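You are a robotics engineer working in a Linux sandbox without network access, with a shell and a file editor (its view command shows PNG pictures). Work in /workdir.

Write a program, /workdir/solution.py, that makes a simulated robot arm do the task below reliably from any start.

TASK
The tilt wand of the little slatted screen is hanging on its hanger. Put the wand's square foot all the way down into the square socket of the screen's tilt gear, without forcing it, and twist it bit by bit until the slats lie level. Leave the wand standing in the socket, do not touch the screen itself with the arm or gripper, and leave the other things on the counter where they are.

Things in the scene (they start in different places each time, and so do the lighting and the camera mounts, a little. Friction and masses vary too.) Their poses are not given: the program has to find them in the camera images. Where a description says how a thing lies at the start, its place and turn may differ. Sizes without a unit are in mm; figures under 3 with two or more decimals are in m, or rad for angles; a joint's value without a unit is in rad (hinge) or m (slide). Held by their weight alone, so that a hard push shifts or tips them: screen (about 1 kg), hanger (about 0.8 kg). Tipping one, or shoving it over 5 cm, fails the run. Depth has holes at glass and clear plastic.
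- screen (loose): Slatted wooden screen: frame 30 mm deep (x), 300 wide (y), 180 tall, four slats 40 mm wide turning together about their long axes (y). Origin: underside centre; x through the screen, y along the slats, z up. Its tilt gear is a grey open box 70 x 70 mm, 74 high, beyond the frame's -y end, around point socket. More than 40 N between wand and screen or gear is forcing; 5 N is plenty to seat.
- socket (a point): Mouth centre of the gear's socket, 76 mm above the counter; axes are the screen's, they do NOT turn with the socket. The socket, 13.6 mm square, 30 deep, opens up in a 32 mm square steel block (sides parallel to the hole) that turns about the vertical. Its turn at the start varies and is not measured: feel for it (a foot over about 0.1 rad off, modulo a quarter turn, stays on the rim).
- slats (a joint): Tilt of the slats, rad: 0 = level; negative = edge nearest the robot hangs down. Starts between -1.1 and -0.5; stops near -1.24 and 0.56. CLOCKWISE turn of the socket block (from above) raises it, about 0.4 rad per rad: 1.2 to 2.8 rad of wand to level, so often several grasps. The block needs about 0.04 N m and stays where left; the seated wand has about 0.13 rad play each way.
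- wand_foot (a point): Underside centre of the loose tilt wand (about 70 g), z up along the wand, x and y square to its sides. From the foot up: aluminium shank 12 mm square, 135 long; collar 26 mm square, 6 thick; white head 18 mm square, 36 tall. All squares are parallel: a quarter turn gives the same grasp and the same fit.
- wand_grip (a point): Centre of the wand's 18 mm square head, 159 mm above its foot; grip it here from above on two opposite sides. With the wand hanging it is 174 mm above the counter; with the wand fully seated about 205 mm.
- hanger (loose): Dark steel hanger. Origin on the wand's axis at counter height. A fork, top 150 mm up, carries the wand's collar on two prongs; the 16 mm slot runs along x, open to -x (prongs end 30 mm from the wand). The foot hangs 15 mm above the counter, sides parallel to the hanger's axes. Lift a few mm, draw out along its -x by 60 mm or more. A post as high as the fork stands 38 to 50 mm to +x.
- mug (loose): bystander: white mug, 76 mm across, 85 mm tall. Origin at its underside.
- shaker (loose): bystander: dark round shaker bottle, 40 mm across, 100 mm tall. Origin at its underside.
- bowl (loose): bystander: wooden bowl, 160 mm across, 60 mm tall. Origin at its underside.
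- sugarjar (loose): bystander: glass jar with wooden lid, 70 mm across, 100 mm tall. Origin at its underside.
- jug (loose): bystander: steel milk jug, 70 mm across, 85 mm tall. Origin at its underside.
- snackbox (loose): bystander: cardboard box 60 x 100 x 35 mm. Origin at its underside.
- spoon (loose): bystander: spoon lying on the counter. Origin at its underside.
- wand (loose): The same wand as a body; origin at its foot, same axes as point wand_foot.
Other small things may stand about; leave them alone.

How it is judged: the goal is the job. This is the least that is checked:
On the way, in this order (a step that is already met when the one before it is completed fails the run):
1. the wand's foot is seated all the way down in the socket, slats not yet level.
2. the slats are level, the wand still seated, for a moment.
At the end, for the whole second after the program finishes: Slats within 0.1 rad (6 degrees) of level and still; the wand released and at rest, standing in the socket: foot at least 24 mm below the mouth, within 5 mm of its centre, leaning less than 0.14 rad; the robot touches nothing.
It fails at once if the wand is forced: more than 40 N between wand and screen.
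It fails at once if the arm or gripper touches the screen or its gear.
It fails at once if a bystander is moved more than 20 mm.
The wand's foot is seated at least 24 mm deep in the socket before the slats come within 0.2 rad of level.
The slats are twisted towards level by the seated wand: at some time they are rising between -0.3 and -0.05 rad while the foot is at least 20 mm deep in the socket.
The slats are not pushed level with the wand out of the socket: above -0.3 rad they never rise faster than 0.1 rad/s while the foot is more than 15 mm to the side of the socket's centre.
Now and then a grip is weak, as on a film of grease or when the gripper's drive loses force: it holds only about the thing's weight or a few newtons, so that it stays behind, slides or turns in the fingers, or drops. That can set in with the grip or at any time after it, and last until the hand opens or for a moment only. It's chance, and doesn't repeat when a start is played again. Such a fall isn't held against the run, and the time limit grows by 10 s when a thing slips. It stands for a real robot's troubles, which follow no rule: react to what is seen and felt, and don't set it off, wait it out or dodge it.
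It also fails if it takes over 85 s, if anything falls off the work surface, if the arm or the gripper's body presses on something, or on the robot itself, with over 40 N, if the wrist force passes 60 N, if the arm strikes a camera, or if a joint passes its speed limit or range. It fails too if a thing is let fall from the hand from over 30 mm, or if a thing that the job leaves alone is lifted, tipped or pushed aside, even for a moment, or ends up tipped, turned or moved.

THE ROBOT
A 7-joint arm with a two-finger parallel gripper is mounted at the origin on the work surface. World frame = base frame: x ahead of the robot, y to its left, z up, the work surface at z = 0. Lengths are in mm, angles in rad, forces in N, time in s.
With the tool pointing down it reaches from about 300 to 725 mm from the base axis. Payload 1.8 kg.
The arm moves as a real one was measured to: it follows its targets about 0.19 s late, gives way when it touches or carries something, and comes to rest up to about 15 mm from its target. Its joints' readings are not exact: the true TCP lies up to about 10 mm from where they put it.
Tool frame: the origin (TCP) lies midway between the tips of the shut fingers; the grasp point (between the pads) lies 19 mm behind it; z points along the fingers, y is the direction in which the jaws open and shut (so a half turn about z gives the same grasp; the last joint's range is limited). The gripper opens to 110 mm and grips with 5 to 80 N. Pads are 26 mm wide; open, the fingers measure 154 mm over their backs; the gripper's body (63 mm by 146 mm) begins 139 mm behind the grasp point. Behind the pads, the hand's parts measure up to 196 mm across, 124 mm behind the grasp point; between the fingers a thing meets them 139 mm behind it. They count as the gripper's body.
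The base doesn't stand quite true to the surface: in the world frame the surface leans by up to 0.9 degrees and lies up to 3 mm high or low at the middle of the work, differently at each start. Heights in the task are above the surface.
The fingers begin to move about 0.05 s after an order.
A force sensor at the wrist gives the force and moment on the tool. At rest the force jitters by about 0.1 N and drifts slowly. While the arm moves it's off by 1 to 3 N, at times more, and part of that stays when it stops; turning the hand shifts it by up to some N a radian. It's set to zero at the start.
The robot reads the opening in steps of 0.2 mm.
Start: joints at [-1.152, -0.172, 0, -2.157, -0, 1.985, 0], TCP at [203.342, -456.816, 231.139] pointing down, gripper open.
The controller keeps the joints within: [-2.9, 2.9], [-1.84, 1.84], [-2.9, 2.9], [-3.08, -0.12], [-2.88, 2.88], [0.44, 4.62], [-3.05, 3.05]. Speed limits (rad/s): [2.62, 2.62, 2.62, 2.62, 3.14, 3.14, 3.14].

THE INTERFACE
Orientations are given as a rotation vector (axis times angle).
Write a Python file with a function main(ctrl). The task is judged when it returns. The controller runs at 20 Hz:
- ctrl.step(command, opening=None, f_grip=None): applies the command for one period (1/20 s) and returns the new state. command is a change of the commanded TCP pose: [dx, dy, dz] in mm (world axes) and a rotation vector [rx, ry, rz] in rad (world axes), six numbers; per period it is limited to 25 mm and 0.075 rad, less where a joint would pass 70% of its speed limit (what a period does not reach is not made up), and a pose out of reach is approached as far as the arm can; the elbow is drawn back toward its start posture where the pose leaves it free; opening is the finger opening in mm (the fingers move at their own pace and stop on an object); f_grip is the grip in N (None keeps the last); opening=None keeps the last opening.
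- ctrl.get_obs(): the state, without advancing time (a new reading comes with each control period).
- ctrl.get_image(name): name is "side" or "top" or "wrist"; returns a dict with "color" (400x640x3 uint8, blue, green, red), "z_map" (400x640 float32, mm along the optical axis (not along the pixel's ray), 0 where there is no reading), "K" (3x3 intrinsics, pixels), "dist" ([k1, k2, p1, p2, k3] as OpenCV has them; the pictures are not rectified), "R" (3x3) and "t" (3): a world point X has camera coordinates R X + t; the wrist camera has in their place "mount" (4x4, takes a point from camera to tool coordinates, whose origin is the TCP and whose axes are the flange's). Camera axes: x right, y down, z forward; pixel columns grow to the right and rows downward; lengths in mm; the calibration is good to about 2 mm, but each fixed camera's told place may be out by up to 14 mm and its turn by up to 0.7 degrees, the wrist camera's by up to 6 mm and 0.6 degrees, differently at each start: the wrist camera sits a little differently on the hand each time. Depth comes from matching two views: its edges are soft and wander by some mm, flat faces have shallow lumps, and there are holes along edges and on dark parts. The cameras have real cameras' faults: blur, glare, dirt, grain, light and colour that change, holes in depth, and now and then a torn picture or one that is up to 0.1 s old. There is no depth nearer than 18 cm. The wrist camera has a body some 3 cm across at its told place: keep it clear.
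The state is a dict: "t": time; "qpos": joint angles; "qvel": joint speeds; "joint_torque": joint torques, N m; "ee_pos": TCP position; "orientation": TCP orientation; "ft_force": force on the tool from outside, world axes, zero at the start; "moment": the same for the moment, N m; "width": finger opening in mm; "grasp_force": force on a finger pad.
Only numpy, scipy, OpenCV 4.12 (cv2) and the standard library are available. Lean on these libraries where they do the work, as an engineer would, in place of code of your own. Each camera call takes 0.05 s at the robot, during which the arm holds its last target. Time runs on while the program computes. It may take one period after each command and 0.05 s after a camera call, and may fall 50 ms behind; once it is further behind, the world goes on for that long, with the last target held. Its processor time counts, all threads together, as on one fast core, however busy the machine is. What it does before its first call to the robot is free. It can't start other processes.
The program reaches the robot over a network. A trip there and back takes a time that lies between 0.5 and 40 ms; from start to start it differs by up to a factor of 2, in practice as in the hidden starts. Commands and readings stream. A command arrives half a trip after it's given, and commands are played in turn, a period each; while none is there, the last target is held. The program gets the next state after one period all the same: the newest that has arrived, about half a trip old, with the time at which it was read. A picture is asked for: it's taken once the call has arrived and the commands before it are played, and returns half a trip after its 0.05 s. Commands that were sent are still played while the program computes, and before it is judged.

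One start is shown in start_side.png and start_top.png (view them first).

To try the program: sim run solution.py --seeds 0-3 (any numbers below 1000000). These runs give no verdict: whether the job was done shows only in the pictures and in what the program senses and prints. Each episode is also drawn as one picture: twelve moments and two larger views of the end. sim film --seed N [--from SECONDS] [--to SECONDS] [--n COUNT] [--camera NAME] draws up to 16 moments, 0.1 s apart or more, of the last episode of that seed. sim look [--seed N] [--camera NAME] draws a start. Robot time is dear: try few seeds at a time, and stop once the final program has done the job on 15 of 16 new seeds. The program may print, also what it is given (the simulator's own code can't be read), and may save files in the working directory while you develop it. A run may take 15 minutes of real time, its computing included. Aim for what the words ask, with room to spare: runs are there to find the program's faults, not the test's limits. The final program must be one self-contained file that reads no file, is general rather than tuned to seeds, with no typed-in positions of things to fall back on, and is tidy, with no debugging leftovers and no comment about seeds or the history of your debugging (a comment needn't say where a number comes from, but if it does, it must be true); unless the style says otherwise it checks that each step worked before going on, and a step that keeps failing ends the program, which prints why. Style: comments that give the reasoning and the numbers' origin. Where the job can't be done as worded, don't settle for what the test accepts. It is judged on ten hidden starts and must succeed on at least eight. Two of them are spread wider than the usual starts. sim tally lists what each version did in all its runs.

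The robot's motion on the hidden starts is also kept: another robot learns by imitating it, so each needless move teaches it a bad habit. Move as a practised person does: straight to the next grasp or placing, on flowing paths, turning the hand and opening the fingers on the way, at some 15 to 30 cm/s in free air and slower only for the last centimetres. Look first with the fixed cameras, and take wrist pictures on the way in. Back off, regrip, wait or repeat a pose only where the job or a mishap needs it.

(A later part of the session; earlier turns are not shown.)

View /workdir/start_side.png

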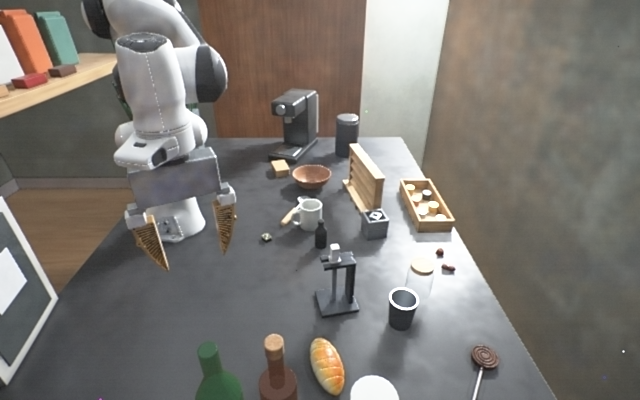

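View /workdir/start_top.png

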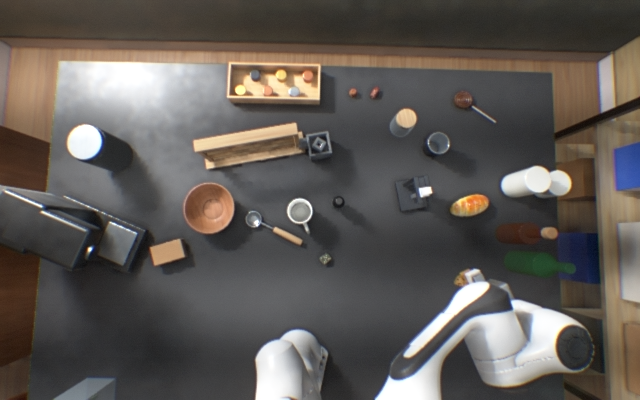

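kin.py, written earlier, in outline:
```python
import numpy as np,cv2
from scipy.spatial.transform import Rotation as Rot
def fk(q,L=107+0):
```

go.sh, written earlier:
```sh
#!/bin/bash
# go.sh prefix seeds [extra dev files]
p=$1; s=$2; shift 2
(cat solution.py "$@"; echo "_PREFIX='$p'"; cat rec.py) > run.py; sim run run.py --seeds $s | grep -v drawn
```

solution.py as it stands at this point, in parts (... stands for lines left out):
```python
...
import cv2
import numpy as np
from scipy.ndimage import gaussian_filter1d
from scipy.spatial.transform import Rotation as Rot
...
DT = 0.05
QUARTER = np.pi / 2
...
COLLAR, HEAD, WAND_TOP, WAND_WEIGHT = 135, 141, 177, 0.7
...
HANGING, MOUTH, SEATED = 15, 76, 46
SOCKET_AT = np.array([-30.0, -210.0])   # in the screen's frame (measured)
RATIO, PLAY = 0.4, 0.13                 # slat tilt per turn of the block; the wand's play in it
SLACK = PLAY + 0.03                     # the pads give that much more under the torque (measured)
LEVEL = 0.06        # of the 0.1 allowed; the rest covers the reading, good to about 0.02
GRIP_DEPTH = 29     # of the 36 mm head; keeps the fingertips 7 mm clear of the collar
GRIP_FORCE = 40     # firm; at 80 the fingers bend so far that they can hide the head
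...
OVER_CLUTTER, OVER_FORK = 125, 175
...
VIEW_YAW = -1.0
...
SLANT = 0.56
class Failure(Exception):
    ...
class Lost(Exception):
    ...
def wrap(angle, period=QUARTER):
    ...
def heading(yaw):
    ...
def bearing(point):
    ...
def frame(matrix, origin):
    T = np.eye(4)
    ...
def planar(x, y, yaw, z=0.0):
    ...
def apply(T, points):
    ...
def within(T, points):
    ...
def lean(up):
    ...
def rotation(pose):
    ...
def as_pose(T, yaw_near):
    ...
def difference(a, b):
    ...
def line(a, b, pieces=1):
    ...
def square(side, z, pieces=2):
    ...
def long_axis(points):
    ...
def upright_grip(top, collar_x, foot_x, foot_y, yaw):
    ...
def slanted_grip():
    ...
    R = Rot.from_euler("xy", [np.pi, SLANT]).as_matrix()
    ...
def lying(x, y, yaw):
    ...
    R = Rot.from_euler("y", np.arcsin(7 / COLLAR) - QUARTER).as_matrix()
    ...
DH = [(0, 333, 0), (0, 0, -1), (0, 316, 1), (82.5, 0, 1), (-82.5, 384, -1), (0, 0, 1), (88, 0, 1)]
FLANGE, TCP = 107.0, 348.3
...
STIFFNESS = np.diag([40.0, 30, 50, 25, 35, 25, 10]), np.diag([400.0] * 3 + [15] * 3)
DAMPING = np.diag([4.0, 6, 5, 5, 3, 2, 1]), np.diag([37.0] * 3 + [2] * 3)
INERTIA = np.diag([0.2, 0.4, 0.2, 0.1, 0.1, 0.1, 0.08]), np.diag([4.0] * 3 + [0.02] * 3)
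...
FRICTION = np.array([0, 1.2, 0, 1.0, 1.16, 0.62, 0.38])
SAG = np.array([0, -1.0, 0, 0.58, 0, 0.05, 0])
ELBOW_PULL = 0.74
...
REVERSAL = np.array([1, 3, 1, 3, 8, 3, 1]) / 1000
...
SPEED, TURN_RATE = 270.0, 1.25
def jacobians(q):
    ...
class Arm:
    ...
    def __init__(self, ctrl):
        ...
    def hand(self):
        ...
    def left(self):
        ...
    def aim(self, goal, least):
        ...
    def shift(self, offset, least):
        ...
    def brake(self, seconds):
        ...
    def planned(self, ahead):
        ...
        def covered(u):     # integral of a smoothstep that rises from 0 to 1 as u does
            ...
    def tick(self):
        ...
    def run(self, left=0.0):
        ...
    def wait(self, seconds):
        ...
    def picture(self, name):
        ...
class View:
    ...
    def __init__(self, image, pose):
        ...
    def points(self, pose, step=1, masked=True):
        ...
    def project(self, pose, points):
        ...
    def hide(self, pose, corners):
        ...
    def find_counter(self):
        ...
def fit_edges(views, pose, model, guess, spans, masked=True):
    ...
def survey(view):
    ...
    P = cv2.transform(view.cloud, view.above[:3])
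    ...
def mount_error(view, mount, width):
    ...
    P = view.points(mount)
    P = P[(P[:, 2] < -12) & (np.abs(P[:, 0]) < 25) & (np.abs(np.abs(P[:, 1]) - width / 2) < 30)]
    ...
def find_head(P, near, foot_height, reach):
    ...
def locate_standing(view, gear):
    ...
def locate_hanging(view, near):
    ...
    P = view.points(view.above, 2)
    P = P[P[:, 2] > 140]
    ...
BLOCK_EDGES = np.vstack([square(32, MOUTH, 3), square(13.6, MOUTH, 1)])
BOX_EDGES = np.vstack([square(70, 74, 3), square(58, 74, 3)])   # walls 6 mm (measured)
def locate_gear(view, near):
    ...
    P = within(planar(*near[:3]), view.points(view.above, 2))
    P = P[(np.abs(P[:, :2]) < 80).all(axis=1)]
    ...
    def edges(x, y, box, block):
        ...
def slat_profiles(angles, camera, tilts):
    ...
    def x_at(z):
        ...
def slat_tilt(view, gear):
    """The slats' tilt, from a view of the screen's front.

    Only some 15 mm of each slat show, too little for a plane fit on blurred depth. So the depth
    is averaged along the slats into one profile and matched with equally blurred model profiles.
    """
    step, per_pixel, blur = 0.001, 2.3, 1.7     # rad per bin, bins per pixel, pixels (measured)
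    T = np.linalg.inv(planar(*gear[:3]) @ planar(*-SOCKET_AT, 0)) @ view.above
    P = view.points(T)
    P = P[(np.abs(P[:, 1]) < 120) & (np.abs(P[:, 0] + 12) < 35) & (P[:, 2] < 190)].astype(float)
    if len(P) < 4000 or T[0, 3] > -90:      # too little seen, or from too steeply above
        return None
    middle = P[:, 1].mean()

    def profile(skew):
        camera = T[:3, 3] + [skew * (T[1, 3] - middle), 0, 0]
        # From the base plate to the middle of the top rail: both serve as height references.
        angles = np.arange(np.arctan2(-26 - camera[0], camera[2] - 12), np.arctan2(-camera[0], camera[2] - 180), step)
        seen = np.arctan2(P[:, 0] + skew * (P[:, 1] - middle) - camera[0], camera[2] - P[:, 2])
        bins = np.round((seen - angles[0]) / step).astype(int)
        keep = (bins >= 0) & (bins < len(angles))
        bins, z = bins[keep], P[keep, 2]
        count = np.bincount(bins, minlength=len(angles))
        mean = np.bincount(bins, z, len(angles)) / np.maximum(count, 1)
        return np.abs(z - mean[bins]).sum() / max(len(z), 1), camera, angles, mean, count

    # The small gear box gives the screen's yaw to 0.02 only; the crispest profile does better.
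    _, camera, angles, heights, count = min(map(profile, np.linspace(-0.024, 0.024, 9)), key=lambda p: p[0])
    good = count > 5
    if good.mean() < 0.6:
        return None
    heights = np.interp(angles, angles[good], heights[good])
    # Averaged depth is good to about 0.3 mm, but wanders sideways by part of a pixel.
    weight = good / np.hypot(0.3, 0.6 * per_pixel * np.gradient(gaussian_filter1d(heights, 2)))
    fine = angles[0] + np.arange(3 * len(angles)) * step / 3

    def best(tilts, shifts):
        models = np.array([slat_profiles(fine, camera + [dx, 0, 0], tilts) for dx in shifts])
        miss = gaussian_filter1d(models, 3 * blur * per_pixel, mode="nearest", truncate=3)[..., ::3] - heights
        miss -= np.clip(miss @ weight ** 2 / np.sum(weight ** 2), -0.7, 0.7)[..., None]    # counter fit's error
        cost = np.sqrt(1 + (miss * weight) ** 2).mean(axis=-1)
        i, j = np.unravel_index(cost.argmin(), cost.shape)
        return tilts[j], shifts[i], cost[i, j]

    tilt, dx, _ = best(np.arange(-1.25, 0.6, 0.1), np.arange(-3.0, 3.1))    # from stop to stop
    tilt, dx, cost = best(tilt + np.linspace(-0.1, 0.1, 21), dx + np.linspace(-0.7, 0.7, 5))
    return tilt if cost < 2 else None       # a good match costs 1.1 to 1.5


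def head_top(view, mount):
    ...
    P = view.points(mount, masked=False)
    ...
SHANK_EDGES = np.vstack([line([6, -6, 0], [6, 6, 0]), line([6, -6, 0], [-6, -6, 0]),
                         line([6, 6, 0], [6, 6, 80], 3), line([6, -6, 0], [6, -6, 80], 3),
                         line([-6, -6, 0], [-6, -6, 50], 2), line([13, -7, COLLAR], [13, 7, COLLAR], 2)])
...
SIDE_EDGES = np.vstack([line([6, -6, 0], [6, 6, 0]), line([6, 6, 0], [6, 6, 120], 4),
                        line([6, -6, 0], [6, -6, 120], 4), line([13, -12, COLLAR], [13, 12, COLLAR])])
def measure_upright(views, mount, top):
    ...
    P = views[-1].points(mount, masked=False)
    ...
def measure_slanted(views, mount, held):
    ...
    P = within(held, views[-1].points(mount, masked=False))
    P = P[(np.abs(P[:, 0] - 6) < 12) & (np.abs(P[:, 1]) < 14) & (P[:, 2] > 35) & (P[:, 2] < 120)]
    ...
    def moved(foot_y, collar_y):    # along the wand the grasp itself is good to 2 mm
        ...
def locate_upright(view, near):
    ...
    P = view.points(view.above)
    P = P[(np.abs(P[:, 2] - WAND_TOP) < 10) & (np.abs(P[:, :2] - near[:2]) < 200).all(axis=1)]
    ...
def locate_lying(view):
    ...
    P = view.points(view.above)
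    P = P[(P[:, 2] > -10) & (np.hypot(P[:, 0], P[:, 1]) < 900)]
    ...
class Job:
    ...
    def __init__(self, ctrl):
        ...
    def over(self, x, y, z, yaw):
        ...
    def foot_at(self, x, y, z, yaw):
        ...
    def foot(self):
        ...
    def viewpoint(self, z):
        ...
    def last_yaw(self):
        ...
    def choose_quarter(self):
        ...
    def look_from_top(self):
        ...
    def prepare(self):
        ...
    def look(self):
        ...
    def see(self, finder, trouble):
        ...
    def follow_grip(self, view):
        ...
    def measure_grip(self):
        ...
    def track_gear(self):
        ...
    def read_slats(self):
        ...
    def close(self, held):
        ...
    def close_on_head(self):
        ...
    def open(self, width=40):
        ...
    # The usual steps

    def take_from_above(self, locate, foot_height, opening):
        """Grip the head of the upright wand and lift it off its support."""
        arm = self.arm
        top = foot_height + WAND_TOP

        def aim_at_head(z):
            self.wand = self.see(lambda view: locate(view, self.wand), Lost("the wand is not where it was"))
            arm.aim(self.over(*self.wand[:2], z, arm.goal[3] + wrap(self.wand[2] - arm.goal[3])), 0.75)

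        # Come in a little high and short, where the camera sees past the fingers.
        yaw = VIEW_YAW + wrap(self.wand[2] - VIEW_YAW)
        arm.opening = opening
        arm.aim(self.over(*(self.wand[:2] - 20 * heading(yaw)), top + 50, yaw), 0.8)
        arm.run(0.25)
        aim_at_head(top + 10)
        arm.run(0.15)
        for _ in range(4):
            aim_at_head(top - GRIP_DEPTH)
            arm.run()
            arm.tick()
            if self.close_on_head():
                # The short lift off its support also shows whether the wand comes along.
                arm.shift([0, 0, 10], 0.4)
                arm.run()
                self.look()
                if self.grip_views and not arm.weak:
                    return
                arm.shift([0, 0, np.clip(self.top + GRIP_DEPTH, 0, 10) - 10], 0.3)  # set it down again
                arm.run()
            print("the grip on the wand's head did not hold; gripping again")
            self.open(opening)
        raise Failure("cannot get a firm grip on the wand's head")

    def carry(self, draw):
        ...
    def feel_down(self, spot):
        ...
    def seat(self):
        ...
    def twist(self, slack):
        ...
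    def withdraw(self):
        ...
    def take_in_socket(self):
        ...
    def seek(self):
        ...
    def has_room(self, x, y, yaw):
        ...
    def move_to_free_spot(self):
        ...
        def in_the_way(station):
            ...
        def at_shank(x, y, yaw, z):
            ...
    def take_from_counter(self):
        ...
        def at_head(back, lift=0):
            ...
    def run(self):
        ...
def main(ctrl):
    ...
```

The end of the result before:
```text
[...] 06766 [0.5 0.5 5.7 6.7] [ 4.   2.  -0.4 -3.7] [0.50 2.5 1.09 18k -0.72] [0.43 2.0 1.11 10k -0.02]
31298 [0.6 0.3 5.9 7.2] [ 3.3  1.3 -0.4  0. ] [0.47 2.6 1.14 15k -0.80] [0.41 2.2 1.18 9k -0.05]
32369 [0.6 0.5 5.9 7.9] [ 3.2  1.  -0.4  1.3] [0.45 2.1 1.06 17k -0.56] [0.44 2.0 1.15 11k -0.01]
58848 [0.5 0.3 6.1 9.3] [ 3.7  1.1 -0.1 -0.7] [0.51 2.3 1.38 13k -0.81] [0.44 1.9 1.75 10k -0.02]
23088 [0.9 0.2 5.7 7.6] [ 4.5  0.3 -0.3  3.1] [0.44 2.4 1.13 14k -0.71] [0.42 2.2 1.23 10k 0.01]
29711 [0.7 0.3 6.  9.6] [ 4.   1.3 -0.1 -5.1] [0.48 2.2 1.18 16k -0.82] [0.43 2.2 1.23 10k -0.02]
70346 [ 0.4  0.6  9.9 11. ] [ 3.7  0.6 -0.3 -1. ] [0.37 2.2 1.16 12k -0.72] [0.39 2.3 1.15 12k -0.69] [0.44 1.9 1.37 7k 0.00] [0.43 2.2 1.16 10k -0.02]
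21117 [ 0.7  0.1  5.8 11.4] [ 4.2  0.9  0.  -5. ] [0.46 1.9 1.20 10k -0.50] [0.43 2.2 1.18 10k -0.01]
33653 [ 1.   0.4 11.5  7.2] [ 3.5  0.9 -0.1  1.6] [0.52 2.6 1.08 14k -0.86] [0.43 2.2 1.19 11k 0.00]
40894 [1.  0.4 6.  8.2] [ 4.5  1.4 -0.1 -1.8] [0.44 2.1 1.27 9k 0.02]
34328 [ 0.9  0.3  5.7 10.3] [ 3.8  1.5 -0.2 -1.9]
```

```bash
cd /workdir && sed -i 's/return tilt if cost < 2 else None       # a good match costs 1.1 to 1.5/return tilt if cost < 2.5 else None     # a good match costs 1.1 to 1.8/; s/if len(P) < 4000 or T/if len(P) < 3000 or T/' solution.py && ./go.sh n2 47-48 && cat > sp.py <<'E'
import pickle,sys,glob,numpy as np,cv2
from kin import plot
from scipy.spatial.transform import Rotation as R
rows=[]
for fn in sorted(glob.glob(sys.argv[1]))[:3]:
    d=pickle.load(open(fn,'rb'));S=d['steps'];t=np.array([s['t'] for s in S]);g=lambda k:np.array([s[k] for s in S])
    v=np.linalg.norm(np.diff(g('ee_pos'),axis=0),axis=1)/np.diff(t);r=R.from_rotvec(g('orientation'));w=(r[1:]*r[:-1].inv()).magnitude()/np.diff(t)
    rows+=[('speed, 100*turn, width',t[1:],np.c_[v,100*w,g('width')[1:]]),('z',t,g('ee_pos')[:,2:]),('F',t,g('ft_force'))]
plot(rows,'b.png',H=190)
E
python3 sp.py 'data/n2*.pkl'
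```

View /workdir/b.png

```text
seed 47: ran (15.18 s)
  peaks (forces smoothed over 0.04 s; joint_speed as a share of its limit): {'wrist_N': 5.21, 'joint_speed': 0.43}
  printed:
      0.2 prepare [ 507.02 -403.35    2.82] [ 539.48 -204.26   -0.13    0.  ]
      3.9 take_from_above [ 490.63 -432.12   -0.42] -29.8
      6.1 carry tilt -0.560 [ 521.63 -234.8    -0.18   -0.28] foot [ -0.12   0.97 146.93] yaw 0.01
      9.8 feel_down [ 1.24  0.41 -0.42] [ -0.12   0.97 146.93]
      11.9 twist [ 524.31 -228.07   -0.18   -1.65] q7 1.44
      13.8 withdraw tilt -0.030 [ 522.02 -233.57   -0.18   -0.08]
    done: the wand stands in the socket, the slats lie at -0.03 rad
    tag 01754
seed 48: ran (15.97 s)
  peaks (forces smoothed over 0.04 s; joint_speed as a share of its limit): {'wrist_N': 4.32, 'joint_speed': 0.42}
  printed:
      0.1 prepare [ 516.66 -386.36    2.79] [ 540.87 -154.74    0.09    0.  ]
      4.0 take_from_above [ 510.9  -388.65   -0.35] -29.1
      6.0 carry tilt -0.800 [ 530.4  -162.38    0.05    0.5 ] foot [ -1.12  -0.3  147.65] yaw -0.01
      10.2 feel_down [ 0.34  0.16 -1.66] [ -1.12  -0.3  147.65]
      12.7 twist [ 531.09 -155.64    0.05   -1.48] q7 1.39
      14.6 withdraw tilt -0.005 [ 531.26 -161.04    0.04    0.07]
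    done: the wand stands in the socket, the slats lie at -0.00 rad
    tag 41997
2 run
```

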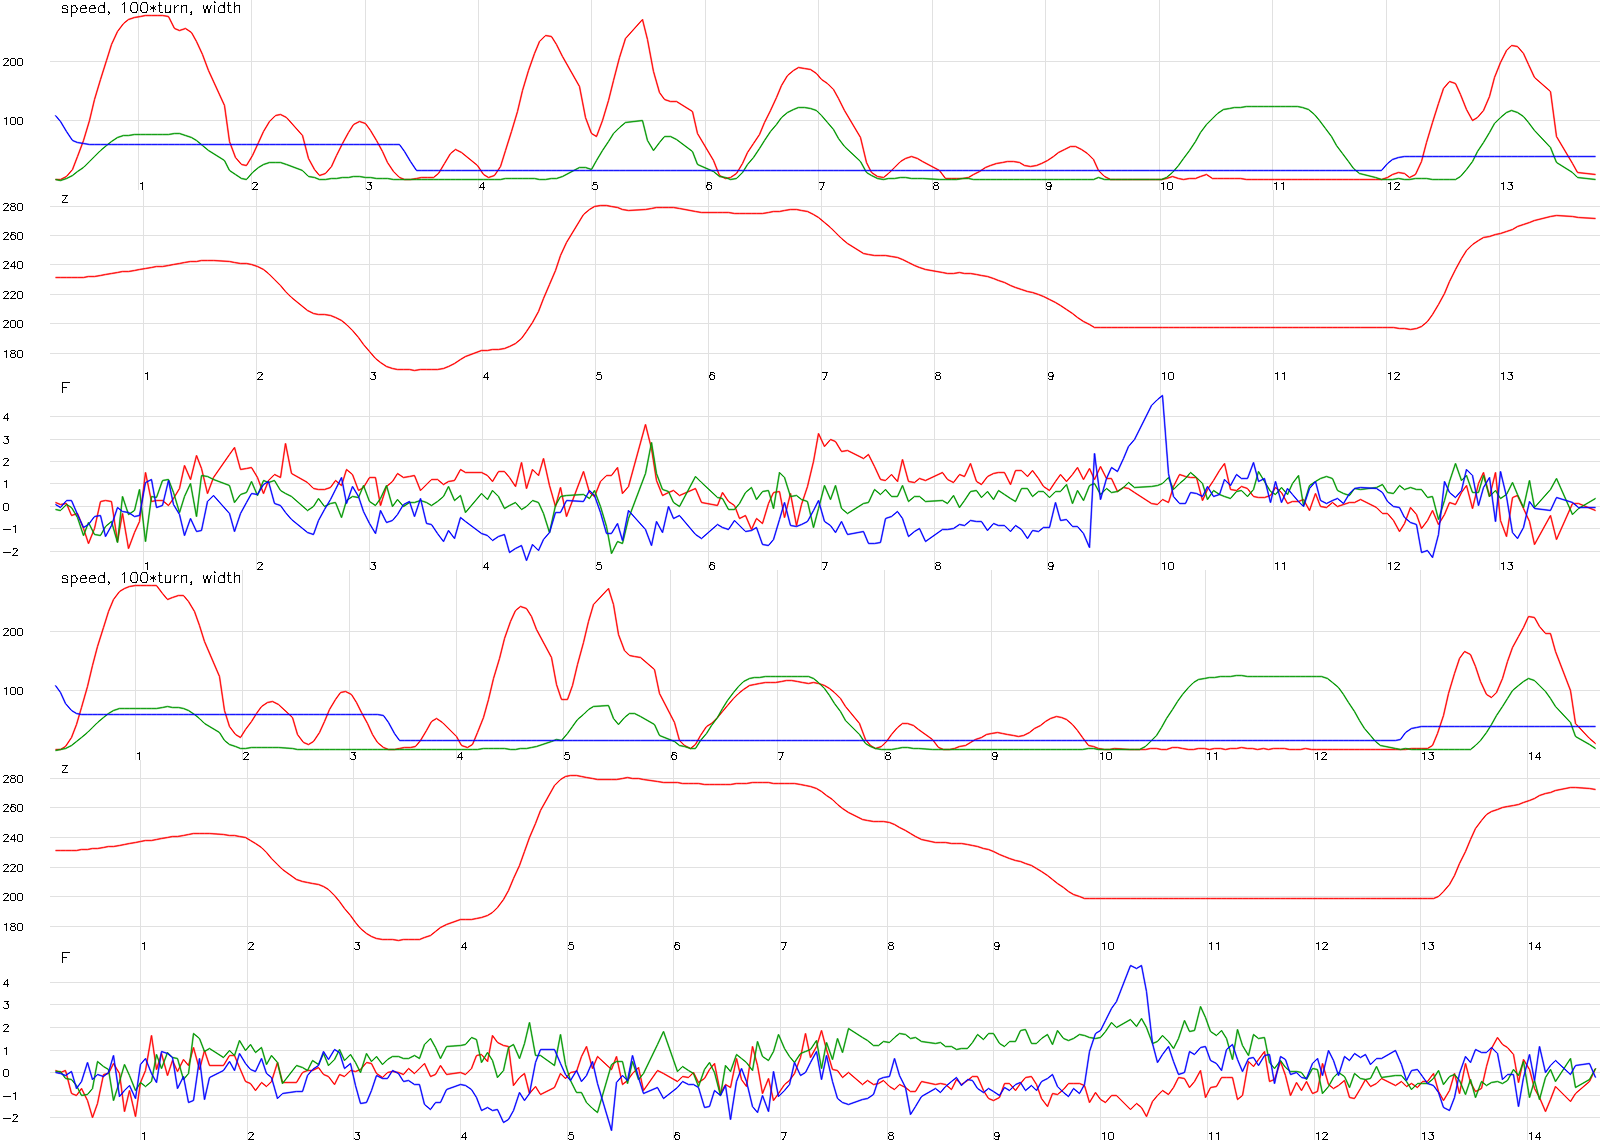

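```bash
cd /workdir && python3 - <<'E'
s=open('solution.py').read()
def rep(a,b):
    global s
    assert s.count(a)==1,(s.count(a),a)
    s=s.replace(a,b)
rep("def aim_at_head(z):","def aim_at_head(z, seconds):")
rep("wrap(self.wand[2] - arm.goal[3])), 0.75)","wrap(self.wand[2] - arm.goal[3])), seconds)")
rep('''        aim_at_head(top + 10)
        arm.run(0.15)
        for _ in range(4):
            aim_at_head(top - GRIP_DEPTH)
''','''        aim_at_head(top + 10, 0.75)
        arm.run(0.4)
        arm.shift([0, 0, -10 - GRIP_DEPTH], 0.9)
        arm.run(0.55)   # the hand now only sinks, so the picture's timing does not affect x and y
        for _ in range(4):
            aim_at_head(top - GRIP_DEPTH, 0.5)
''')
open('solution.py','w').write(s)
E
sed -n '/^class Job/,$p' solution.py
```

```text
class Job:
    """The steps. Places are in the counter's frame, as the latest picture showed it."""

    def __init__(self, ctrl):
        self.arm = Arm(ctrl)
        self.mount = self.counter = None
        self.hanger = self.gear = self.wand = self.tilt = None    # as the locate_* functions give them
        self.clutter = np.empty((0, 3))     # points of the things on the counter
        self.held = None                    # the gripped wand's frame in the tool's
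        self.slanted = False
        self.top, self.grip_views = -GRIP_DEPTH, []

    # Poses

    def over(self, x, y, z, yaw):
        """Hand pose with the TCP there, square to the counter."""
        return as_pose(self.counter @ planar(x, y, yaw, z) @ np.diag([1, -1, -1, 1]), yaw)

    def foot_at(self, x, y, z, yaw):
        """Hand pose that holds the wand square to the counter with its foot there."""
        return as_pose(self.counter @ planar(x, y, yaw, z) @ np.linalg.inv(self.held), yaw)

    def foot(self):
        return within(self.counter, apply(self.arm.hand, self.held[:3, 3]))

    def viewpoint(self, z):
        """Hand pose with the camera some 140 mm in front of the frame, seeing slats and gear."""
        x, y, _ = apply(planar(*self.gear[:3]), [-130, -15, 0])
        return self.over(x, y, z, self.gear[2] + VIEW_YAW)

    def last_yaw(self):
        """The hand's most clockwise yaw at the socket: the last joint's 3.05 less a margin."""
        return bearing(self.gear) - 2.9

    def choose_quarter(self):
        """Of the four yaws that fit the socket, take one that leaves the last joint room to twist.

        Best is a twist centred on the present yaw: the hand then turns least on its way in and out.
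        """
        if self.slanted:    # leaning toward the robot's right: within reach, and off the screen
            low = bearing(self.gear) - 2.8
        else:
            twist = max(-self.tilt / RATIO, 0)
            low = max(self.last_yaw() + twist + 2 * PLAY, self.arm.goal[3] + (twist - QUARTER) / 2)
        self.gear[3] = low + (self.gear[3] - low) % QUARTER

    # Looking

    def look_from_top(self):
        """A top picture, or None if it is unusable. What stands on the counter is remembered."""
        image, _ = self.arm.picture("top")
        view = View(image, np.linalg.inv(frame(image["R"], image["t"])))
        if not view.find_counter():
            return None
        P = view.points(view.above, 2)
        self.clutter = np.vstack([self.clutter, P[(P[:, 2] > 12) & (P[:, 2] < 215)]])   # over the noise, under the arm
        return view

    def prepare(self):
        """Find hanger and screen from the top, and calibrate the wrist camera on the fingers."""
        for attempt in range(6):
            if attempt == 3:    # the arm may be hiding the hanger: swing it further aside
                self.arm.shift([*(400 * heading(bearing(self.arm.goal) - 0.4) - self.arm.goal[:2]), 60], 1.0)
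                self.arm.run()
            view = self.look_from_top()
            found = view and survey(view)
            if found:
                break
        else:
            raise Failure("the top camera does not show the hanger and the screen")
        self.hanger, self.wand, self.gear = found[0], found[0], np.r_[found[1], 0.0]
        self.counter = view.counter
        for _ in range(6):
            image, _ = self.arm.picture("wrist")
            error = mount_error(View(image, image["mount"]), image["mount"], self.arm.obs["width"])
            if error is not None:
                self.mount = frame(np.eye(3), -error) @ image["mount"]
                return
        raise Failure("the wrist camera does not show the fingertips")

    def look(self):
        """A wrist picture with fingers and held wand masked. It also keeps track of the grip."""
        for _ in range(3):
            image, hand = self.arm.picture("wrist")
            view = View(image, hand @ self.mount)
            for side in (-1, 1):    # a finger's outline, with a few mm to spare
                view.hide(self.mount, [[x, side * (self.arm.obs["width"] / 2 + y), z] for x in (-16, 16)
                                       for y, z in ((-2, 3), (5, 3), (26, -60), (40, -120), (-2, -120))])
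            if self.held is not None:
                self.follow_grip(view)
                for side, ends in ((15, (0, COLLAR)), (29, (COLLAR, WAND_TOP))):
                    view.hide(self.mount, apply(self.held, np.vstack([square(side, z, 1)[:, 0] for z in ends])))
            if view.find_counter():
                self.counter = view.counter
                return view
        raise Failure("the wrist camera does not show the counter")

    def see(self, finder, trouble):
        """Look until finder(view) has an answer; a torn or blurred picture does not last."""
        for _ in range(4):
            found = finder(self.look())
            if found is not None:
                return found
            self.arm.wait(0.15)
        raise trouble

    def follow_grip(self, view):
        if self.slanted:
            if self.foot()[2] > MOUTH - 3:      # this fit needs the foot in sight
                self.grip_views = self.grip_views[-3:] + [view]
                self.held = measure_slanted(self.grip_views, self.mount, self.held)
            return
        top = head_top(view, self.mount)
        if top is None:
            return
        slide, self.top = top - self.top, top
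        self.grip_views = self.grip_views[-5:] + [view]
        if abs(slide) > (1.5 if len(self.grip_views) > 1 else 5):   # it repeats to 0.3 mm otherwise
            self.arm.weak, self.grip_views = True, [view]
            self.measure_grip()

    def measure_grip(self):
        if not self.grip_views:
            raise Lost("the wand's head does not show between the fingers")
        self.held = measure_upright(self.grip_views, self.mount, self.top)

    def track_gear(self):
        """Update the gear, counting the block's yaw on from the value expected."""
        gear = self.see(lambda view: locate_gear(view, self.gear), Failure("cannot see the socket"))
        self.gear = np.r_[gear[:3], self.gear[3] + wrap(gear[3] - self.gear[3])]

    def read_slats(self):
        """Read the tilt until two pictures agree, or else take the median of three."""
        tilts = []
        for _ in range(10):
            view = self.look()
            gear = locate_gear(view, self.gear)
            self.arm.tick()     # spreads the computing over periods, so that the arm moves on
            tilt = None if gear is None else slat_tilt(view, gear)
            if tilt is not None:
                self.gear = gear
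                tilts.append(tilt)
                if len(tilts) == 3 or len(tilts) == 2 and np.ptp(tilts) < 0.045:
                    break
            self.arm.tick()
        if not tilts:
            raise Failure("cannot see the slats")
        self.tilt = float(np.median(tilts))
        return view

    # Gripping

    def close(self, held):
        """Close on the wand, expected at `held`; True if the grip is firm."""
        arm = self.arm
        arm.opening = 0
        for _ in range(12):
            arm.tick()
            if 7 < arm.obs["width"] < 24 and arm.obs["grasp_force"] > 0.7 * GRIP_FORCE:
                arm.holding, self.held, self.top, self.grip_views = True, held, -GRIP_DEPTH, []
                return True
        return False

    def close_on_head(self):
        return self.close(upright_grip(-GRIP_DEPTH, 0, 0, 0, 0))

    def open(self, width=40):
        self.arm.holding = self.arm.weak = self.slanted = False
        self.arm.opening, self.held = width, None
        self.arm.wait(0.2)

    # The usual steps

    def take_from_above(self, locate, foot_height, opening):
        """Grip the head of the upright wand and lift it off its support."""
        arm = self.arm
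        top = foot_height + WAND_TOP

        def aim_at_head(z, seconds):
            self.wand = self.see(lambda view: locate(view, self.wand), Lost("the wand is not where it was"))
            arm.aim(self.over(*self.wand[:2], z, arm.goal[3] + wrap(self.wand[2] - arm.goal[3])), seconds)

        # Come in a little high and short, where the camera sees past the fingers.
        yaw = VIEW_YAW + wrap(self.wand[2] - VIEW_YAW)
        arm.opening = opening
        arm.aim(self.over(*(self.wand[:2] - 20 * heading(yaw)), top + 50, yaw), 0.8)
        arm.run(0.25)
        aim_at_head(top + 10, 0.75)
        arm.run(0.4)
        arm.shift([0, 0, -10 - GRIP_DEPTH], 0.9)
        arm.run(0.55)   # the hand now only sinks, so the picture's timing does not affect x and y
        for _ in range(4):
            aim_at_head(top - GRIP_DEPTH, 0.5)
            arm.run()
            arm.tick()
            if self.close_on_head():
                # The short lift off its support also shows whether the wand comes along.
                arm.shift([0, 0, 10], 0.4)
                arm.run()
                self.look()
                if self.grip_views and not arm.weak:
                    return
                arm.shift([0, 0, np.clip(self.top + GRIP_DEPTH, 0, 10) - 10], 0.3)  # set it down again
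                arm.run()
            print("the grip on the wand's head did not hold; gripping again")
            self.open(opening)
        raise Failure("cannot get a firm grip on the wand's head")

    def carry(self, draw):
        """Rise while drawing the wand `draw` mm out of the fork, and pass in front of the screen."""
        arm = self.arm
        out, via = self.wand[:2] - draw * heading(self.wand[2]), self.viewpoint(0)[:2]
        route = np.c_[np.vstack([np.linspace(out, via), np.linspace(via, self.gear[:2])]), np.zeros(100)]
        # The fork's outline, widened by 30 mm for the shank and the rounding of corners.
        past_fork = (np.abs(within(planar(*self.hanger), route)[:, :2] - [10, 0]) < [70, 52]).all(axis=1).any()
        height = (OVER_FORK if past_fork else OVER_CLUTTER) + WAND_TOP - GRIP_DEPTH
        arm.shift([*(out - self.wand[:2]), 0], 0.9)
        arm.shift([0, 0, self.over(*out, height, 0)[2] - arm.goal[2]], 1.1)
        arm.run(0.3 if past_fork else 0.5)
        arm.aim(self.viewpoint(height), 1.0)
        self.grip_views = []    # over the hanger the fork hid the shank
        for left in (arm.left - 0.2, arm.left / 2):
            arm.run(left)
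            self.look()
        arm.run(0.3)
        self.read_slats()
        self.measure_grip()

    def feel_down(self, spot):
        """Lower the foot at `spot` until it meets the rim or the socket's bottom."""
        arm = self.arm
        forces, pressed, trim = [arm.obs["ft_force"][2]], 0, arm.trim
        entered = self.foot_at(*spot, MOUTH - 8, self.gear[3])
        arm.aim(np.r_[entered[:2], arm.goal[2], entered[3:]], 0.3)  # lined up before it gets to the rim
        arm.aim(entered, 1.0)
        for _ in range(90):
            arm.tick()
            if len(forces) < 5:     # still in the air: this is the sensor's zero for now
                forces.append(arm.obs["ft_force"][2])
            # In slow motion the reading wavers by 1 N. Inside, the walls may rub for a moment.
            push = arm.obs["ft_force"][2] - np.median(forces)
            pressed = pressed + 1 if push > (3 if arm.stiff else 3.5) else 0
            if pressed >= (1 if arm.stiff else 2):
                break
            if arm.stiff and self.foot()[2] < MOUTH - 2:
                arm.stiff = False
                arm.aim(self.foot_at(*spot, SEATED, self.gear[3]), 0.75)
            elif arm.left < 0.15 and arm.goal[2] > arm.obs["ee_pos"][2] - 15:
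                arm.shift([0, 0, -2.5], 0.3)    # the arm gives 1.5 mm per N: 15 mm caps the push
        # Ease off, and drop what the integral gathered against the contact.
        arm.trim = trim
        arm.brake(DT)
        arm.shift([0, 0, max(0, arm.obs["ee_pos"][2] - 2 - arm.goal[2])], 0.3)

    def seat(self):
        arm = self.arm
        self.choose_quarter()
        goal = self.foot_at(*self.gear[:2], MOUTH + 22, self.gear[3])
        arm.aim(np.r_[goal[:2], arm.goal[2], goal[3:]], 1.1)
        arm.run(0.8)
        arm.aim(goal, 0.8)
        arm.run(0.15)
        self.track_gear()
        # Twice as measured. Then a search in steps smaller than the fit's 1.6 mm and 0.2 rad,
        # mostly along the wand's x, where the foot is hardest to see.
        for dx, dy, turn in [(0, 0, 0), (0, 0, 0), (1.2, 0, 0), (-1.2, 0, 0), (0, 1.2, 0), (0, -1.2, 0),
                             (0, 0, 0.14), (0, 0, -0.14), (2.4, 0, 0), (-2.4, 0, 0), (3.6, 0, 0), (-3.6, 0, 0)]:
            offset = apply(planar(0, 0, self.gear[3]), [dx, dy, 0])[:2]
            arm.stiff = True
            arm.aim(self.foot_at(*(self.gear[:2] + offset), MOUTH + 6, self.gear[3] + turn), 0.65)
            arm.run(0.05)
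            self.track_gear()
            if self.foot()[2] < MOUTH + 1.5:
                print("the wand has slid down in the fingers; lining it up again")
                continue
            self.gear[3] += turn
            self.feel_down(self.gear[:2] + offset)
            # Only the picture tells the depth for sure: the wand may have slid up in the fingers.
            self.track_gear()
            if self.foot()[2] < SEATED + 3.5:   # the heights are good to about 2 mm
                return
            print("the foot is not down in the socket; trying again")
            if arm.weak and not self.slanted:   # it may have swung since it was measured
                self.measure_grip()
        raise Failure("the foot does not go down into the socket")

    def twist(self, slack):
        """Turn the block by what the slats' tilt calls for, checking each bit on the block.

        `slack` is how far the wand is known to turn before the block follows.
        """
        arm = self.arm
        target, sense = self.gear[3] + self.tilt / RATIO, np.sign(self.tilt)
        arm.stiff = False
        for _ in range(6):
            start = arm.goal[3]
            turn = max(target - self.gear[3] + sense * slack, self.last_yaw() - 0.1 - start)
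            if turn * sense < 0.06:     # 0.024 rad of slat tilt, or the last joint's end
                return
            if arm.weak:    # the socket holds the wand, so the grip can be renewed on the spot
                print("the grip has weakened; gripping again")
                self.open(30)
                if abs(self.top + GRIP_DEPTH) > 3:
                    arm.shift([0, 0, -GRIP_DEPTH - self.top], 0.5)
                    arm.run()
                if not self.close_on_head():
                    raise Lost("no firm grip on the seated wand")
            axis = self.counter @ planar(*self.gear[:2], 0)
            hand = frame(rotation(arm.goal).as_matrix(), arm.goal[:3])
            arm.aim(as_pose(axis @ planar(0, 0, turn) @ np.linalg.inv(axis) @ hand, start + turn), 0.4)
            while arm.left > 0 and not arm.weak:
                arm.tick()
            arm.brake(0.25 if arm.left > 0 else DT)
            arm.run()
            self.gear[3] += arm.goal[3] - start - sense * slack
            self.track_gear()
            slack = 0.0

    def withdraw(self):
        """Let go, back away to the viewpoint, and check the slats and the standing wand."""
        arm = self.arm
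        self.open()
        arm.stiff = True
        arm.shift([0, 0, 60], 0.7)
        arm.run(0.3)    # the fingertips are past the head before they move sideways
        arm.aim(self.viewpoint(SEATED + WAND_TOP + 42), 1.0)
        arm.run(0.2)
        if locate_standing(self.read_slats(), self.gear) is None:
            self.see(lambda view: locate_standing(view, self.gear), Lost("the wand does not stand in the socket"))

    # After a mishap

    def take_in_socket(self):
        """Grip the standing wand again, for another twist."""
        arm = self.arm
        top = SEATED + WAND_TOP
        self.choose_quarter()
        arm.opening = 50
        arm.aim(self.over(*self.gear[:2], top + 15, self.gear[3]), 1.0)
        arm.run(0.05)
        head = self.see(lambda view: locate_standing(view, self.gear), Lost("no wand in the socket"))
        arm.aim(self.over(*head, top - GRIP_DEPTH, self.gear[3]), 0.8)
        arm.run()
        arm.tick()
        arm.stiff = False
        if not self.close_on_head():
            raise Lost("no firm grip on the standing wand")
        self.track_gear()

    def seek(self):
        """Look for the wand from high up: here first, then round the gear and the hanger."""
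        arm = self.arm
        arm.brake(0.4)
        self.open(60)
        arm.stiff = True
        here = arm.goal[:2]
        arm.shift([0, 0, max(0, 300 - arm.goal[2])], 0.8)
        arm.run(0.4)
        for place in (here, self.gear[:2], self.hanger[:2]):
            # The camera looks down 70 mm ahead of the TCP, and the fingers hide what is behind.
            for yaw in (VIEW_YAW, VIEW_YAW + 2):
                spot = place - 40 * heading(yaw)
                spot *= np.clip(np.linalg.norm(spot), 330, 660) / np.linalg.norm(spot)
                arm.aim(self.over(*spot, 300, yaw), 0.8)
                arm.run()
                arm.wait(0.1)
                view = self.look()
                if locate_standing(view, self.gear) is not None:
                    return "socket"
                sightings = {"hanger": locate_hanging(view, self.hanger), "lying": locate_lying(view),
                             "upright": locate_upright(view, place)}
                for how, where in sightings.items():
                    if where is not None:
                        self.wand = where
                        return how
        raise Failure("the wand is not on the hanger or in the socket, nor upright or flat on the counter")

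    def has_room(self, x, y, yaw):
        """Whether the hand can lean in over the head of a wand that lies there."""
        P = within(planar(x, y, yaw), self.clutter)
        back, aside = -P[:, 0] - 17, np.abs(P[:, 1])    # from the TCP at the grasp
        by_wand = (back > -185) & (back < 70) & (aside < 55)
        # The hand is up to 196 mm wide; its axis rises 0.7 mm per mm and its underside lies some
        # 55 mm lower. The margins cover the top camera's 25 mm error in place.
        under_hand = (back > 70) & (back < 420) & (aside < 125) & (P[:, 2] > 0.7 * back - 70)
        # Across the arm's reach and at these radii the lean keeps every joint in its range.
        return (370 < np.hypot(x, y) < 570 and abs(wrap(yaw - bearing([x, y]) + 1.65, 2 * np.pi)) < 0.35
                and np.count_nonzero(by_wand | under_hand) < 3)

    def move_to_free_spot(self):
        """Take the lying wand by its shank from above and lay it where the hand has room."""
        arm = self.arm
        self.look_from_top()    # shows what the arm hid at the start
        spots = [(*(r * heading(b)), b - turned) for r in range(390, 560, 40)
                 for b in np.arange(-1.2, 1.25, 0.1) for turned in (1.5, 1.9)]
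        spots.sort(key=lambda spot: np.linalg.norm(spot[:2] - self.wand[:2]))
        spot = next((spot for spot in spots if self.has_room(*spot)), None)
        if spot is None:
            raise Failure("no free spot on the counter for standing the wand up")

        # Grip between the collar and the foot, where the least stands in the hand's way.
        view = self.look()
        P = within(planar(*self.wand), view.points(view.above))
        P = P[(P[:, 2] > np.where(np.abs(P[:, 1]) < 15, 32, 6)) & (P[:, 2] < 215)]  # not counter, wand or hand

        def in_the_way(station):
            x, y, z = np.abs(P[:, 0] - station), np.abs(P[:, 1]), P[:, 2]
            # The fingers, and from 147 mm up the hand (63 x 196 mm), each with a margin.
            return np.count_nonzero((x < 18) & (y < 24 + 0.25 * z) | (x < 45) & (y < 105) & (z > 135))

        station = min((45, 25, 65, 85, 105), key=in_the_way)    # 45 is about its centre of mass
        if in_the_way(station) > 60:    # stray depth accounts for a few dozen points
            raise Failure("the wand lies too close to other things to be picked up")
        # A half turn gives the same grasp: use it where the last joint would run out of range.
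        flip = np.pi * (abs(wrap(self.wand[2] - bearing(self.wand), 2 * np.pi)) > 2.6)

        def at_shank(x, y, yaw, z):
            grasp = [x, y] + station * heading(yaw)
            return self.over(*grasp, z, bearing(grasp) + wrap(yaw + flip - bearing(grasp), 2 * np.pi))

        arm.opening = 32
        arm.aim(at_shank(*self.wand, 210), 0.8)       # over the screen's top
        arm.run(0.3)
        arm.aim(at_shank(*self.wand, 60), 0.9)
        arm.run()
        arm.wait(0.1)
        nearer = locate_lying(self.look())
        if nearer is not None:
            self.wand = nearer
        arm.aim(at_shank(*self.wand, 4), 1.0)
        arm.run()
        arm.wait(0.1)
        if not self.close(None):
            raise Lost("no firm grip on the lying wand")
        arm.shift([0, 0, 205], 1.0)
        arm.run(0.3)
        arm.aim(at_shank(*spot, 210), 0.8)
        arm.run(0.3)
        arm.aim(at_shank(*spot, 30), 0.9)
        arm.run(0.1)
        self.look()     # the counter's height here
        arm.aim(at_shank(*spot, 4), 0.7)
        arm.run()
        self.open()
        self.wand = np.array(spot)

    def take_from_counter(self):
        """Grip the lying wand's head with the hand leaning over it, and stand it up in the air."""
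        arm = self.arm
        if not self.has_room(*self.wand):
            self.move_to_free_spot()
        held = slanted_grip()

        def at_head(back, lift=0):
            hand = self.counter @ planar(0, 0, 0, lift) @ lying(*self.wand) @ np.linalg.inv(held)
            return as_pose(hand @ planar(0, 0, 0, -back), bearing(self.wand) - QUARTER)

        arm.opening = 50
        arm.shift([0, 0, max(0, 150 - arm.goal[2])], 0.8)
        arm.run(0.5)
        arm.aim(at_head(60, 100), 1.0)
        arm.run(0.5)
        for back in (60, 25):
            arm.aim(at_head(back), 0.9)
            arm.run()
            arm.wait(0.1)
            self.wand = self.see(locate_lying, Lost("the lying wand is not where it was"))
        arm.aim(at_head(0), 0.8)
        arm.run()
        arm.wait(0.1)
        if not self.close(held):
            raise Lost("no firm grip on the lying wand")
        self.slanted = True
        upright = self.foot_at(*self.wand[:2], OVER_FORK, arm.goal[3])
        arm.shift([0, 0, upright[2] - arm.goal[2]], 1.0)
        arm.run(0.9)    # the foot swings down only once there is room under it
        arm.aim(upright, 1.0)
        arm.run(0.5)
        self.look()
        # On to where the leaning camera sees the gear, for the block's yaw.
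        near = self.gear[:2] - 70 * heading(self.gear[2])
        arm.aim(self.foot_at(*near, OVER_FORK, bearing(near) - 2.0), 1.0)
        arm.run(0.1)
        self.track_gear()

    def run(self):
        self.prepare()
        place = "hanger"    # where the wand is, as far as known
        for _ in range(8):
            try:
                if place == "hanger":
                    self.take_from_above(locate_hanging, HANGING, 60)
                    # The top camera's error, up to 40 mm, is much the same at the gear.
                    self.gear[:2] += self.wand[:2] - self.hanger[:2]
                    self.hanger = self.wand
                    self.carry(75)
                    self.seat()
                    self.twist(SLACK)
                elif place == "upright":        # fingers narrow, as it may stand beside the screen
                    self.take_from_above(locate_upright, 0, 36)
                    self.carry(0)
                    self.seat()
                    self.twist(SLACK)
                elif place == "lying":
                    self.take_from_counter()
                    self.seat()                 # a leaning hand cannot twist: let go, grip from above
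                elif place == "socket, slats read":
                    self.take_in_socket()
                    self.twist(0.0)
                self.withdraw()                 # also the next step for a wand found in the socket
                if abs(self.tilt) < LEVEL:
                    self.arm.run()
                    print(f"done: the wand stands in the socket, the slats lie at {self.tilt:+.2f} rad")
                    return
                print(f"the slats lie at {self.tilt:+.2f} rad; twisting on")
                place = "socket, slats read"
            except Lost as mishap:
                print(f"{mishap}; looking for it")
                place = self.seek()
        raise Failure("the slats are still not level after eight rounds")


def main(ctrl):
    try:
        Job(ctrl).run()
    except Failure as reason:
        print(f"stopped: {reason}")
```

```bash
cd /workdir && python3 - <<'E'
s=open('solution.py').read()
def rep(a,b):
    global s
    assert s.count(a)==1,(s.count(a),a)
    s=s.replace(a,b)
rep('''        if not self.grip_views:
            raise Lost("the wand's head does not show between the fingers")
        self.held = measure_upright(self.grip_views, self.mount, self.top)
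''','''        if self.grip_views:
            self.held = measure_upright(self.grip_views, self.mount, self.top)
''')
rep('''        self.hanger = self.gear = self.wand = self.tilt = None    # as the locate_* functions give them
        self.clutter = np.empty((0, 3))     # points of the things on the counter
        self.held = None                    # the gripped wand's frame in the tool's
        self.slanted = False
        self.top, self.grip_views = -GRIP_DEPTH, []
''','''        self.hanger = self.wand = None      # x, y, yaw; the wand where it last hung, stood or lay
        self.gear = self.tilt = None        # as locate_gear and slat_tilt give them
        self.clutter = np.empty((0, 3))     # points of the things on the counter, by the top camera
        self.top_offset = np.zeros(3)       # from the top camera's places to the wrist camera's
        self.held = None                    # the gripped wand's frame in the tool's
        self.slanted = False                # True while it is held as picked off the counter
        self.top, self.grip_views = -GRIP_DEPTH, []     # as head_top gives it; views of this grip
''')
rep('''                    # The top camera's error, up to 40 mm, is much the same at the gear.
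                    self.gear[:2] += self.wand[:2] - self.hanger[:2]
                    self.hanger = self.wand
''','''                    self.correct_survey()
''')
rep('''    def look(self):
''','''    def correct_survey(self):
        """The top camera's error at the hanger, up to 40 mm, is the same elsewhere to about 15."""
        error = self.wand[:2] - self.hanger[:2]
        self.gear[:2] += error
        self.top_offset[:2] += error
        self.hanger = self.wand

    def look(self):
''')
rep("P = within(planar(x, y, yaw), self.clutter)","P = within(planar(x, y, yaw), self.clutter + self.top_offset)")
rep("# 55 mm lower. The margins cover the top camera's 25 mm error in place.","# 55 mm lower. The margins cover what is left of the top camera's error.")
rep('''        P = view.points(view.above, 2)
        self.clutter = np.vstack([self.clutter, P[(P[:, 2] > 12) & (P[:, 2] < 215)]])   # over the noise, under the arm
''','''        P = view.points(view.above, 2)
        standing = (P[:, 2] > 12) & (P[:, 2] < 215)     # over the noise, under the arm
        self.clutter = np.vstack([self.clutter, P[standing]])
''')
rep('''    def follow_grip(self, view):
''','''    def follow_grip(self, view):
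        """Collect views of the held wand, and measure it anew if it has slid in the fingers."""
''')
rep('''        if abs(slide) > (1.5 if len(self.grip_views) > 1 else 5):   # it repeats to 0.3 mm otherwise
''','''        # A firm grip repeats to 0.3 mm from view to view; a fresh one is within 2 mm of the plan.
        if abs(slide) > (1.5 if len(self.grip_views) > 1 else 5):
''')
rep('''    def seat(self):
''','''    def seat(self):
        """Line the foot up with the socket by sight and put it all the way down by feel."""
''')
rep('''    def run(self):
        self.prepare()
''','''    def run(self):
        """One round does the job; further rounds go on from wherever a mishap left the wand."""
        self.prepare()
''')
rep("arm.aim(at_shank(*self.wand, 210), 0.8)       # over","arm.aim(at_shank(*self.wand, 210), 0.8)     # over")
open('solution.py','w').write(s)
E
awk 'length>120' solution.py; python3 -m pyflakes solution.py 2>/dev/null; sim run solution.py --seeds 100-107
```

```text
seed 100: ran (16.21 s)
  peaks (forces smoothed over 0.04 s; joint_speed as a share of its limit): {'wrist_N': 4.98, 'joint_speed': 0.4}
  printed:
    done: the wand stands in the socket, the slats lie at -0.01 rad
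seed 101: ran (15.93 s)
  peaks (forces smoothed over 0.04 s; joint_speed as a share of its limit): {'wrist_N': 4.83, 'joint_speed': 0.41}
  printed:
    done: the wand stands in the socket, the slats lie at +0.02 rad
seed 102: ran (16.42 s)
  peaks (forces smoothed over 0.04 s; joint_speed as a share of its limit): {'wrist_N': 5.64, 'joint_speed': 0.4}
  printed:
    done: the wand stands in the socket, the slats lie at +0.00 rad
seed 103: ran (15.22 s)
  peaks (forces smoothed over 0.04 s; joint_speed as a share of its limit): {'wrist_N': 5.73, 'joint_speed': 0.43}
  printed:
    done: the wand stands in the socket, the slats lie at -0.00 rad
seed 104: ran (16.7 s)
  peaks (forces smoothed over 0.04 s; joint_speed as a share of its limit): {'wrist_N': 4.98, 'joint_speed': 0.49}
  printed:
    the grip on the wand's head did not hold; gripping again
    done: the wand stands in the socket, the slats lie at -0.00 rad
seed 105: ran (19.12 s)
  peaks (forces smoothed over 0.04 s; joint_speed as a share of its limit): {'wrist_N': 5.48, 'joint_speed': 0.39}
  printed:
    the foot is not down in the socket; trying again
    done: the wand stands in the socket, the slats lie at +0.01 rad
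seed 106: ran (17.43 s, 0.12 s of it while the program computed)
  peaks (forces smoothed over 0.04 s; joint_speed as a share of its limit): {'wrist_N': 4.99, 'joint_speed': 0.39}
  printed:
    done: the wand stands in the socket, the slats lie at -0.01 rad
seed 107: ran (18.49 s, 0.11 s of it while the program computed)
  peaks (forces smoothed over 0.04 s; joint_speed as a share of its limit): {'wrist_N': 5.39, 'joint_speed': 0.4}
  printed:
    done: the wand stands in the socket, the slats lie at -0.00 rad
seed 100 drawn, picture: /workdir/pics/film_76_100.png
seed 101 drawn, picture: /workdir/pics/film_76_101.png
seed 102 drawn, picture: /workdir/pics/film_76_102.png
seed 103 drawn, picture: /workdir/pics/film_76_103.png
seed 104 drawn, picture: /workdir/pics/film_76_104.png
seed 105 drawn, picture: /workdir/pics/film_76_105.png
seed 106 drawn, picture: /workdir/pics/film_76_106.png
seed 107 drawn, picture: /workdir/pics/film_76_107.png
8 run
```

View /workdir/pics/film_76_105.png

```bash
cd /workdir && sim run solution.py --seeds 108-115 | grep -v drawn
```

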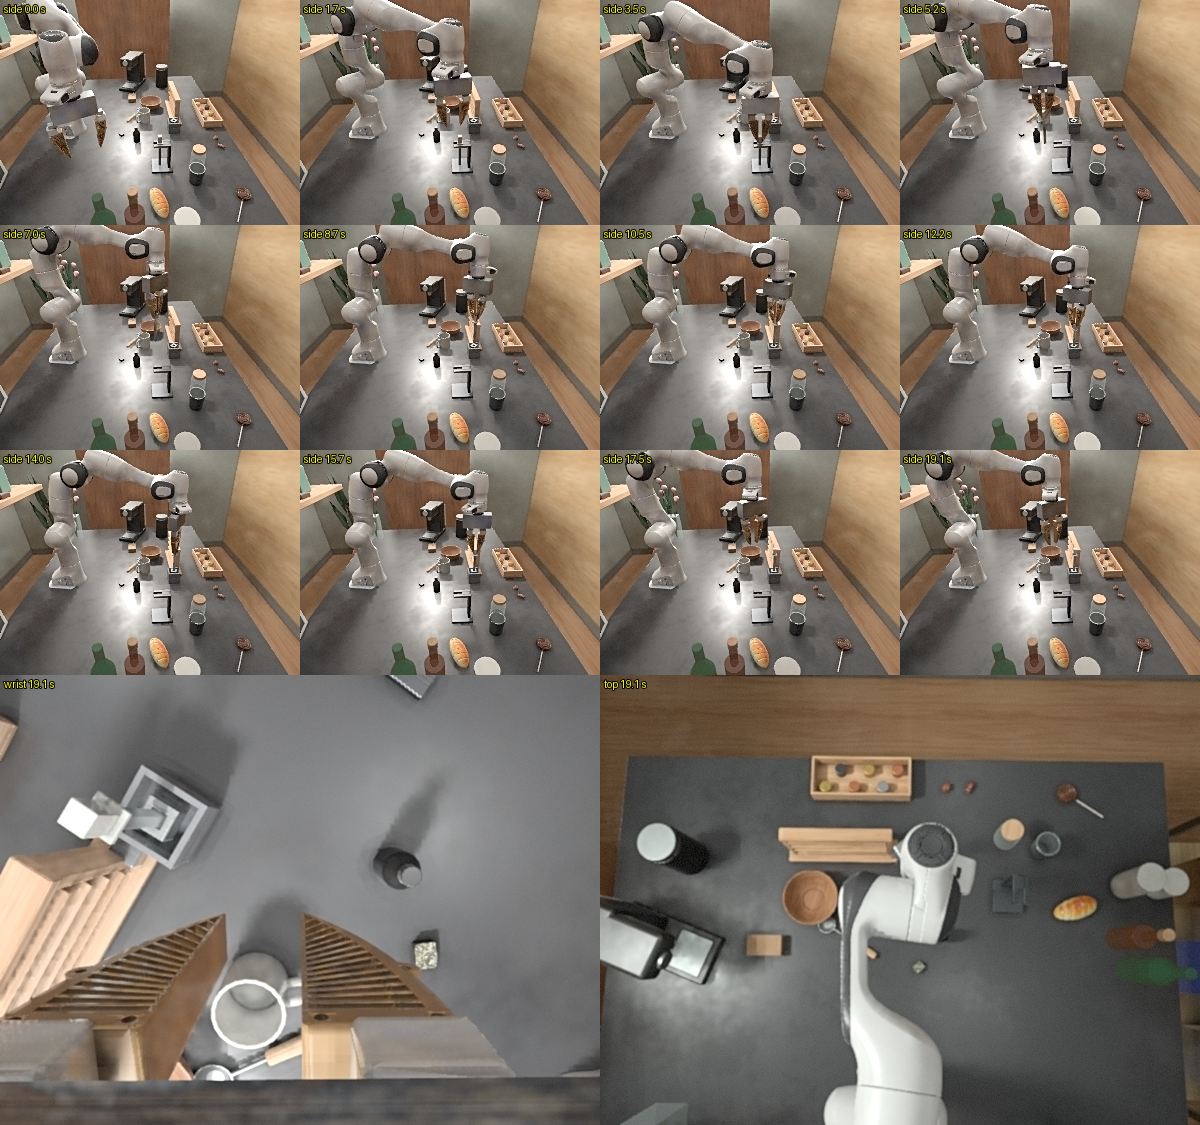

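```text
seed 108: ran (15.14 s, 0.06 s of it while the program computed)
  peaks (forces smoothed over 0.04 s; joint_speed as a share of its limit): {'wrist_N': 5.65, 'joint_speed': 0.4}
  printed:
    done: the wand stands in the socket, the slats lie at +0.01 rad
seed 109: ran (17.66 s)
  peaks (forces smoothed over 0.04 s; joint_speed as a share of its limit): {'wrist_N': 4.56, 'joint_speed': 0.41}
  printed:
    the grip on the wand's head did not hold; gripping again
    done: the wand stands in the socket, the slats lie at -0.00 rad
seed 110: ran (17.25 s)
  peaks (forces smoothed over 0.04 s; joint_speed as a share of its limit): {'wrist_N': 5.91, 'joint_speed': 0.4}
  printed:
    done: the wand stands in the socket, the slats lie at -0.02 rad
seed 111: ran (17.57 s, 0.05 s of it while the program computed)
  peaks (forces smoothed over 0.04 s; joint_speed as a share of its limit): {'wrist_N': 5.59, 'joint_speed': 0.41}
  printed:
    done: the wand stands in the socket, the slats lie at +0.01 rad
seed 112: ran (16.95 s)
  peaks (forces smoothed over 0.04 s; joint_speed as a share of its limit): {'wrist_N': 5.01, 'joint_speed': 0.42}
  printed:
    done: the wand stands in the socket, the slats lie at -0.00 rad
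seed 113: ran (15.92 s)
  peaks (forces smoothed over 0.04 s; joint_speed as a share of its limit): {'wrist_N': 4.88, 'joint_speed': 0.4}
  printed:
    done: the wand stands in the socket, the slats lie at +0.04 rad
seed 114: ran (17.64 s)
  peaks (forces smoothed over 0.04 s; joint_speed as a share of its limit): {'wrist_N': 4.01, 'joint_speed': 0.4}
  printed:
    the grip on the wand's head did not hold; gripping again
    done: the wand stands in the socket, the slats lie at -0.01 rad
seed 115: ran (17.13 s)
  peaks (forces smoothed over 0.04 s; joint_speed as a share of its limit): {'wrist_N': 4.68, 'joint_speed': 0.39}
  printed:
    done: the wand stands in the socket, the slats lie at +0.03 rad
8 run
```

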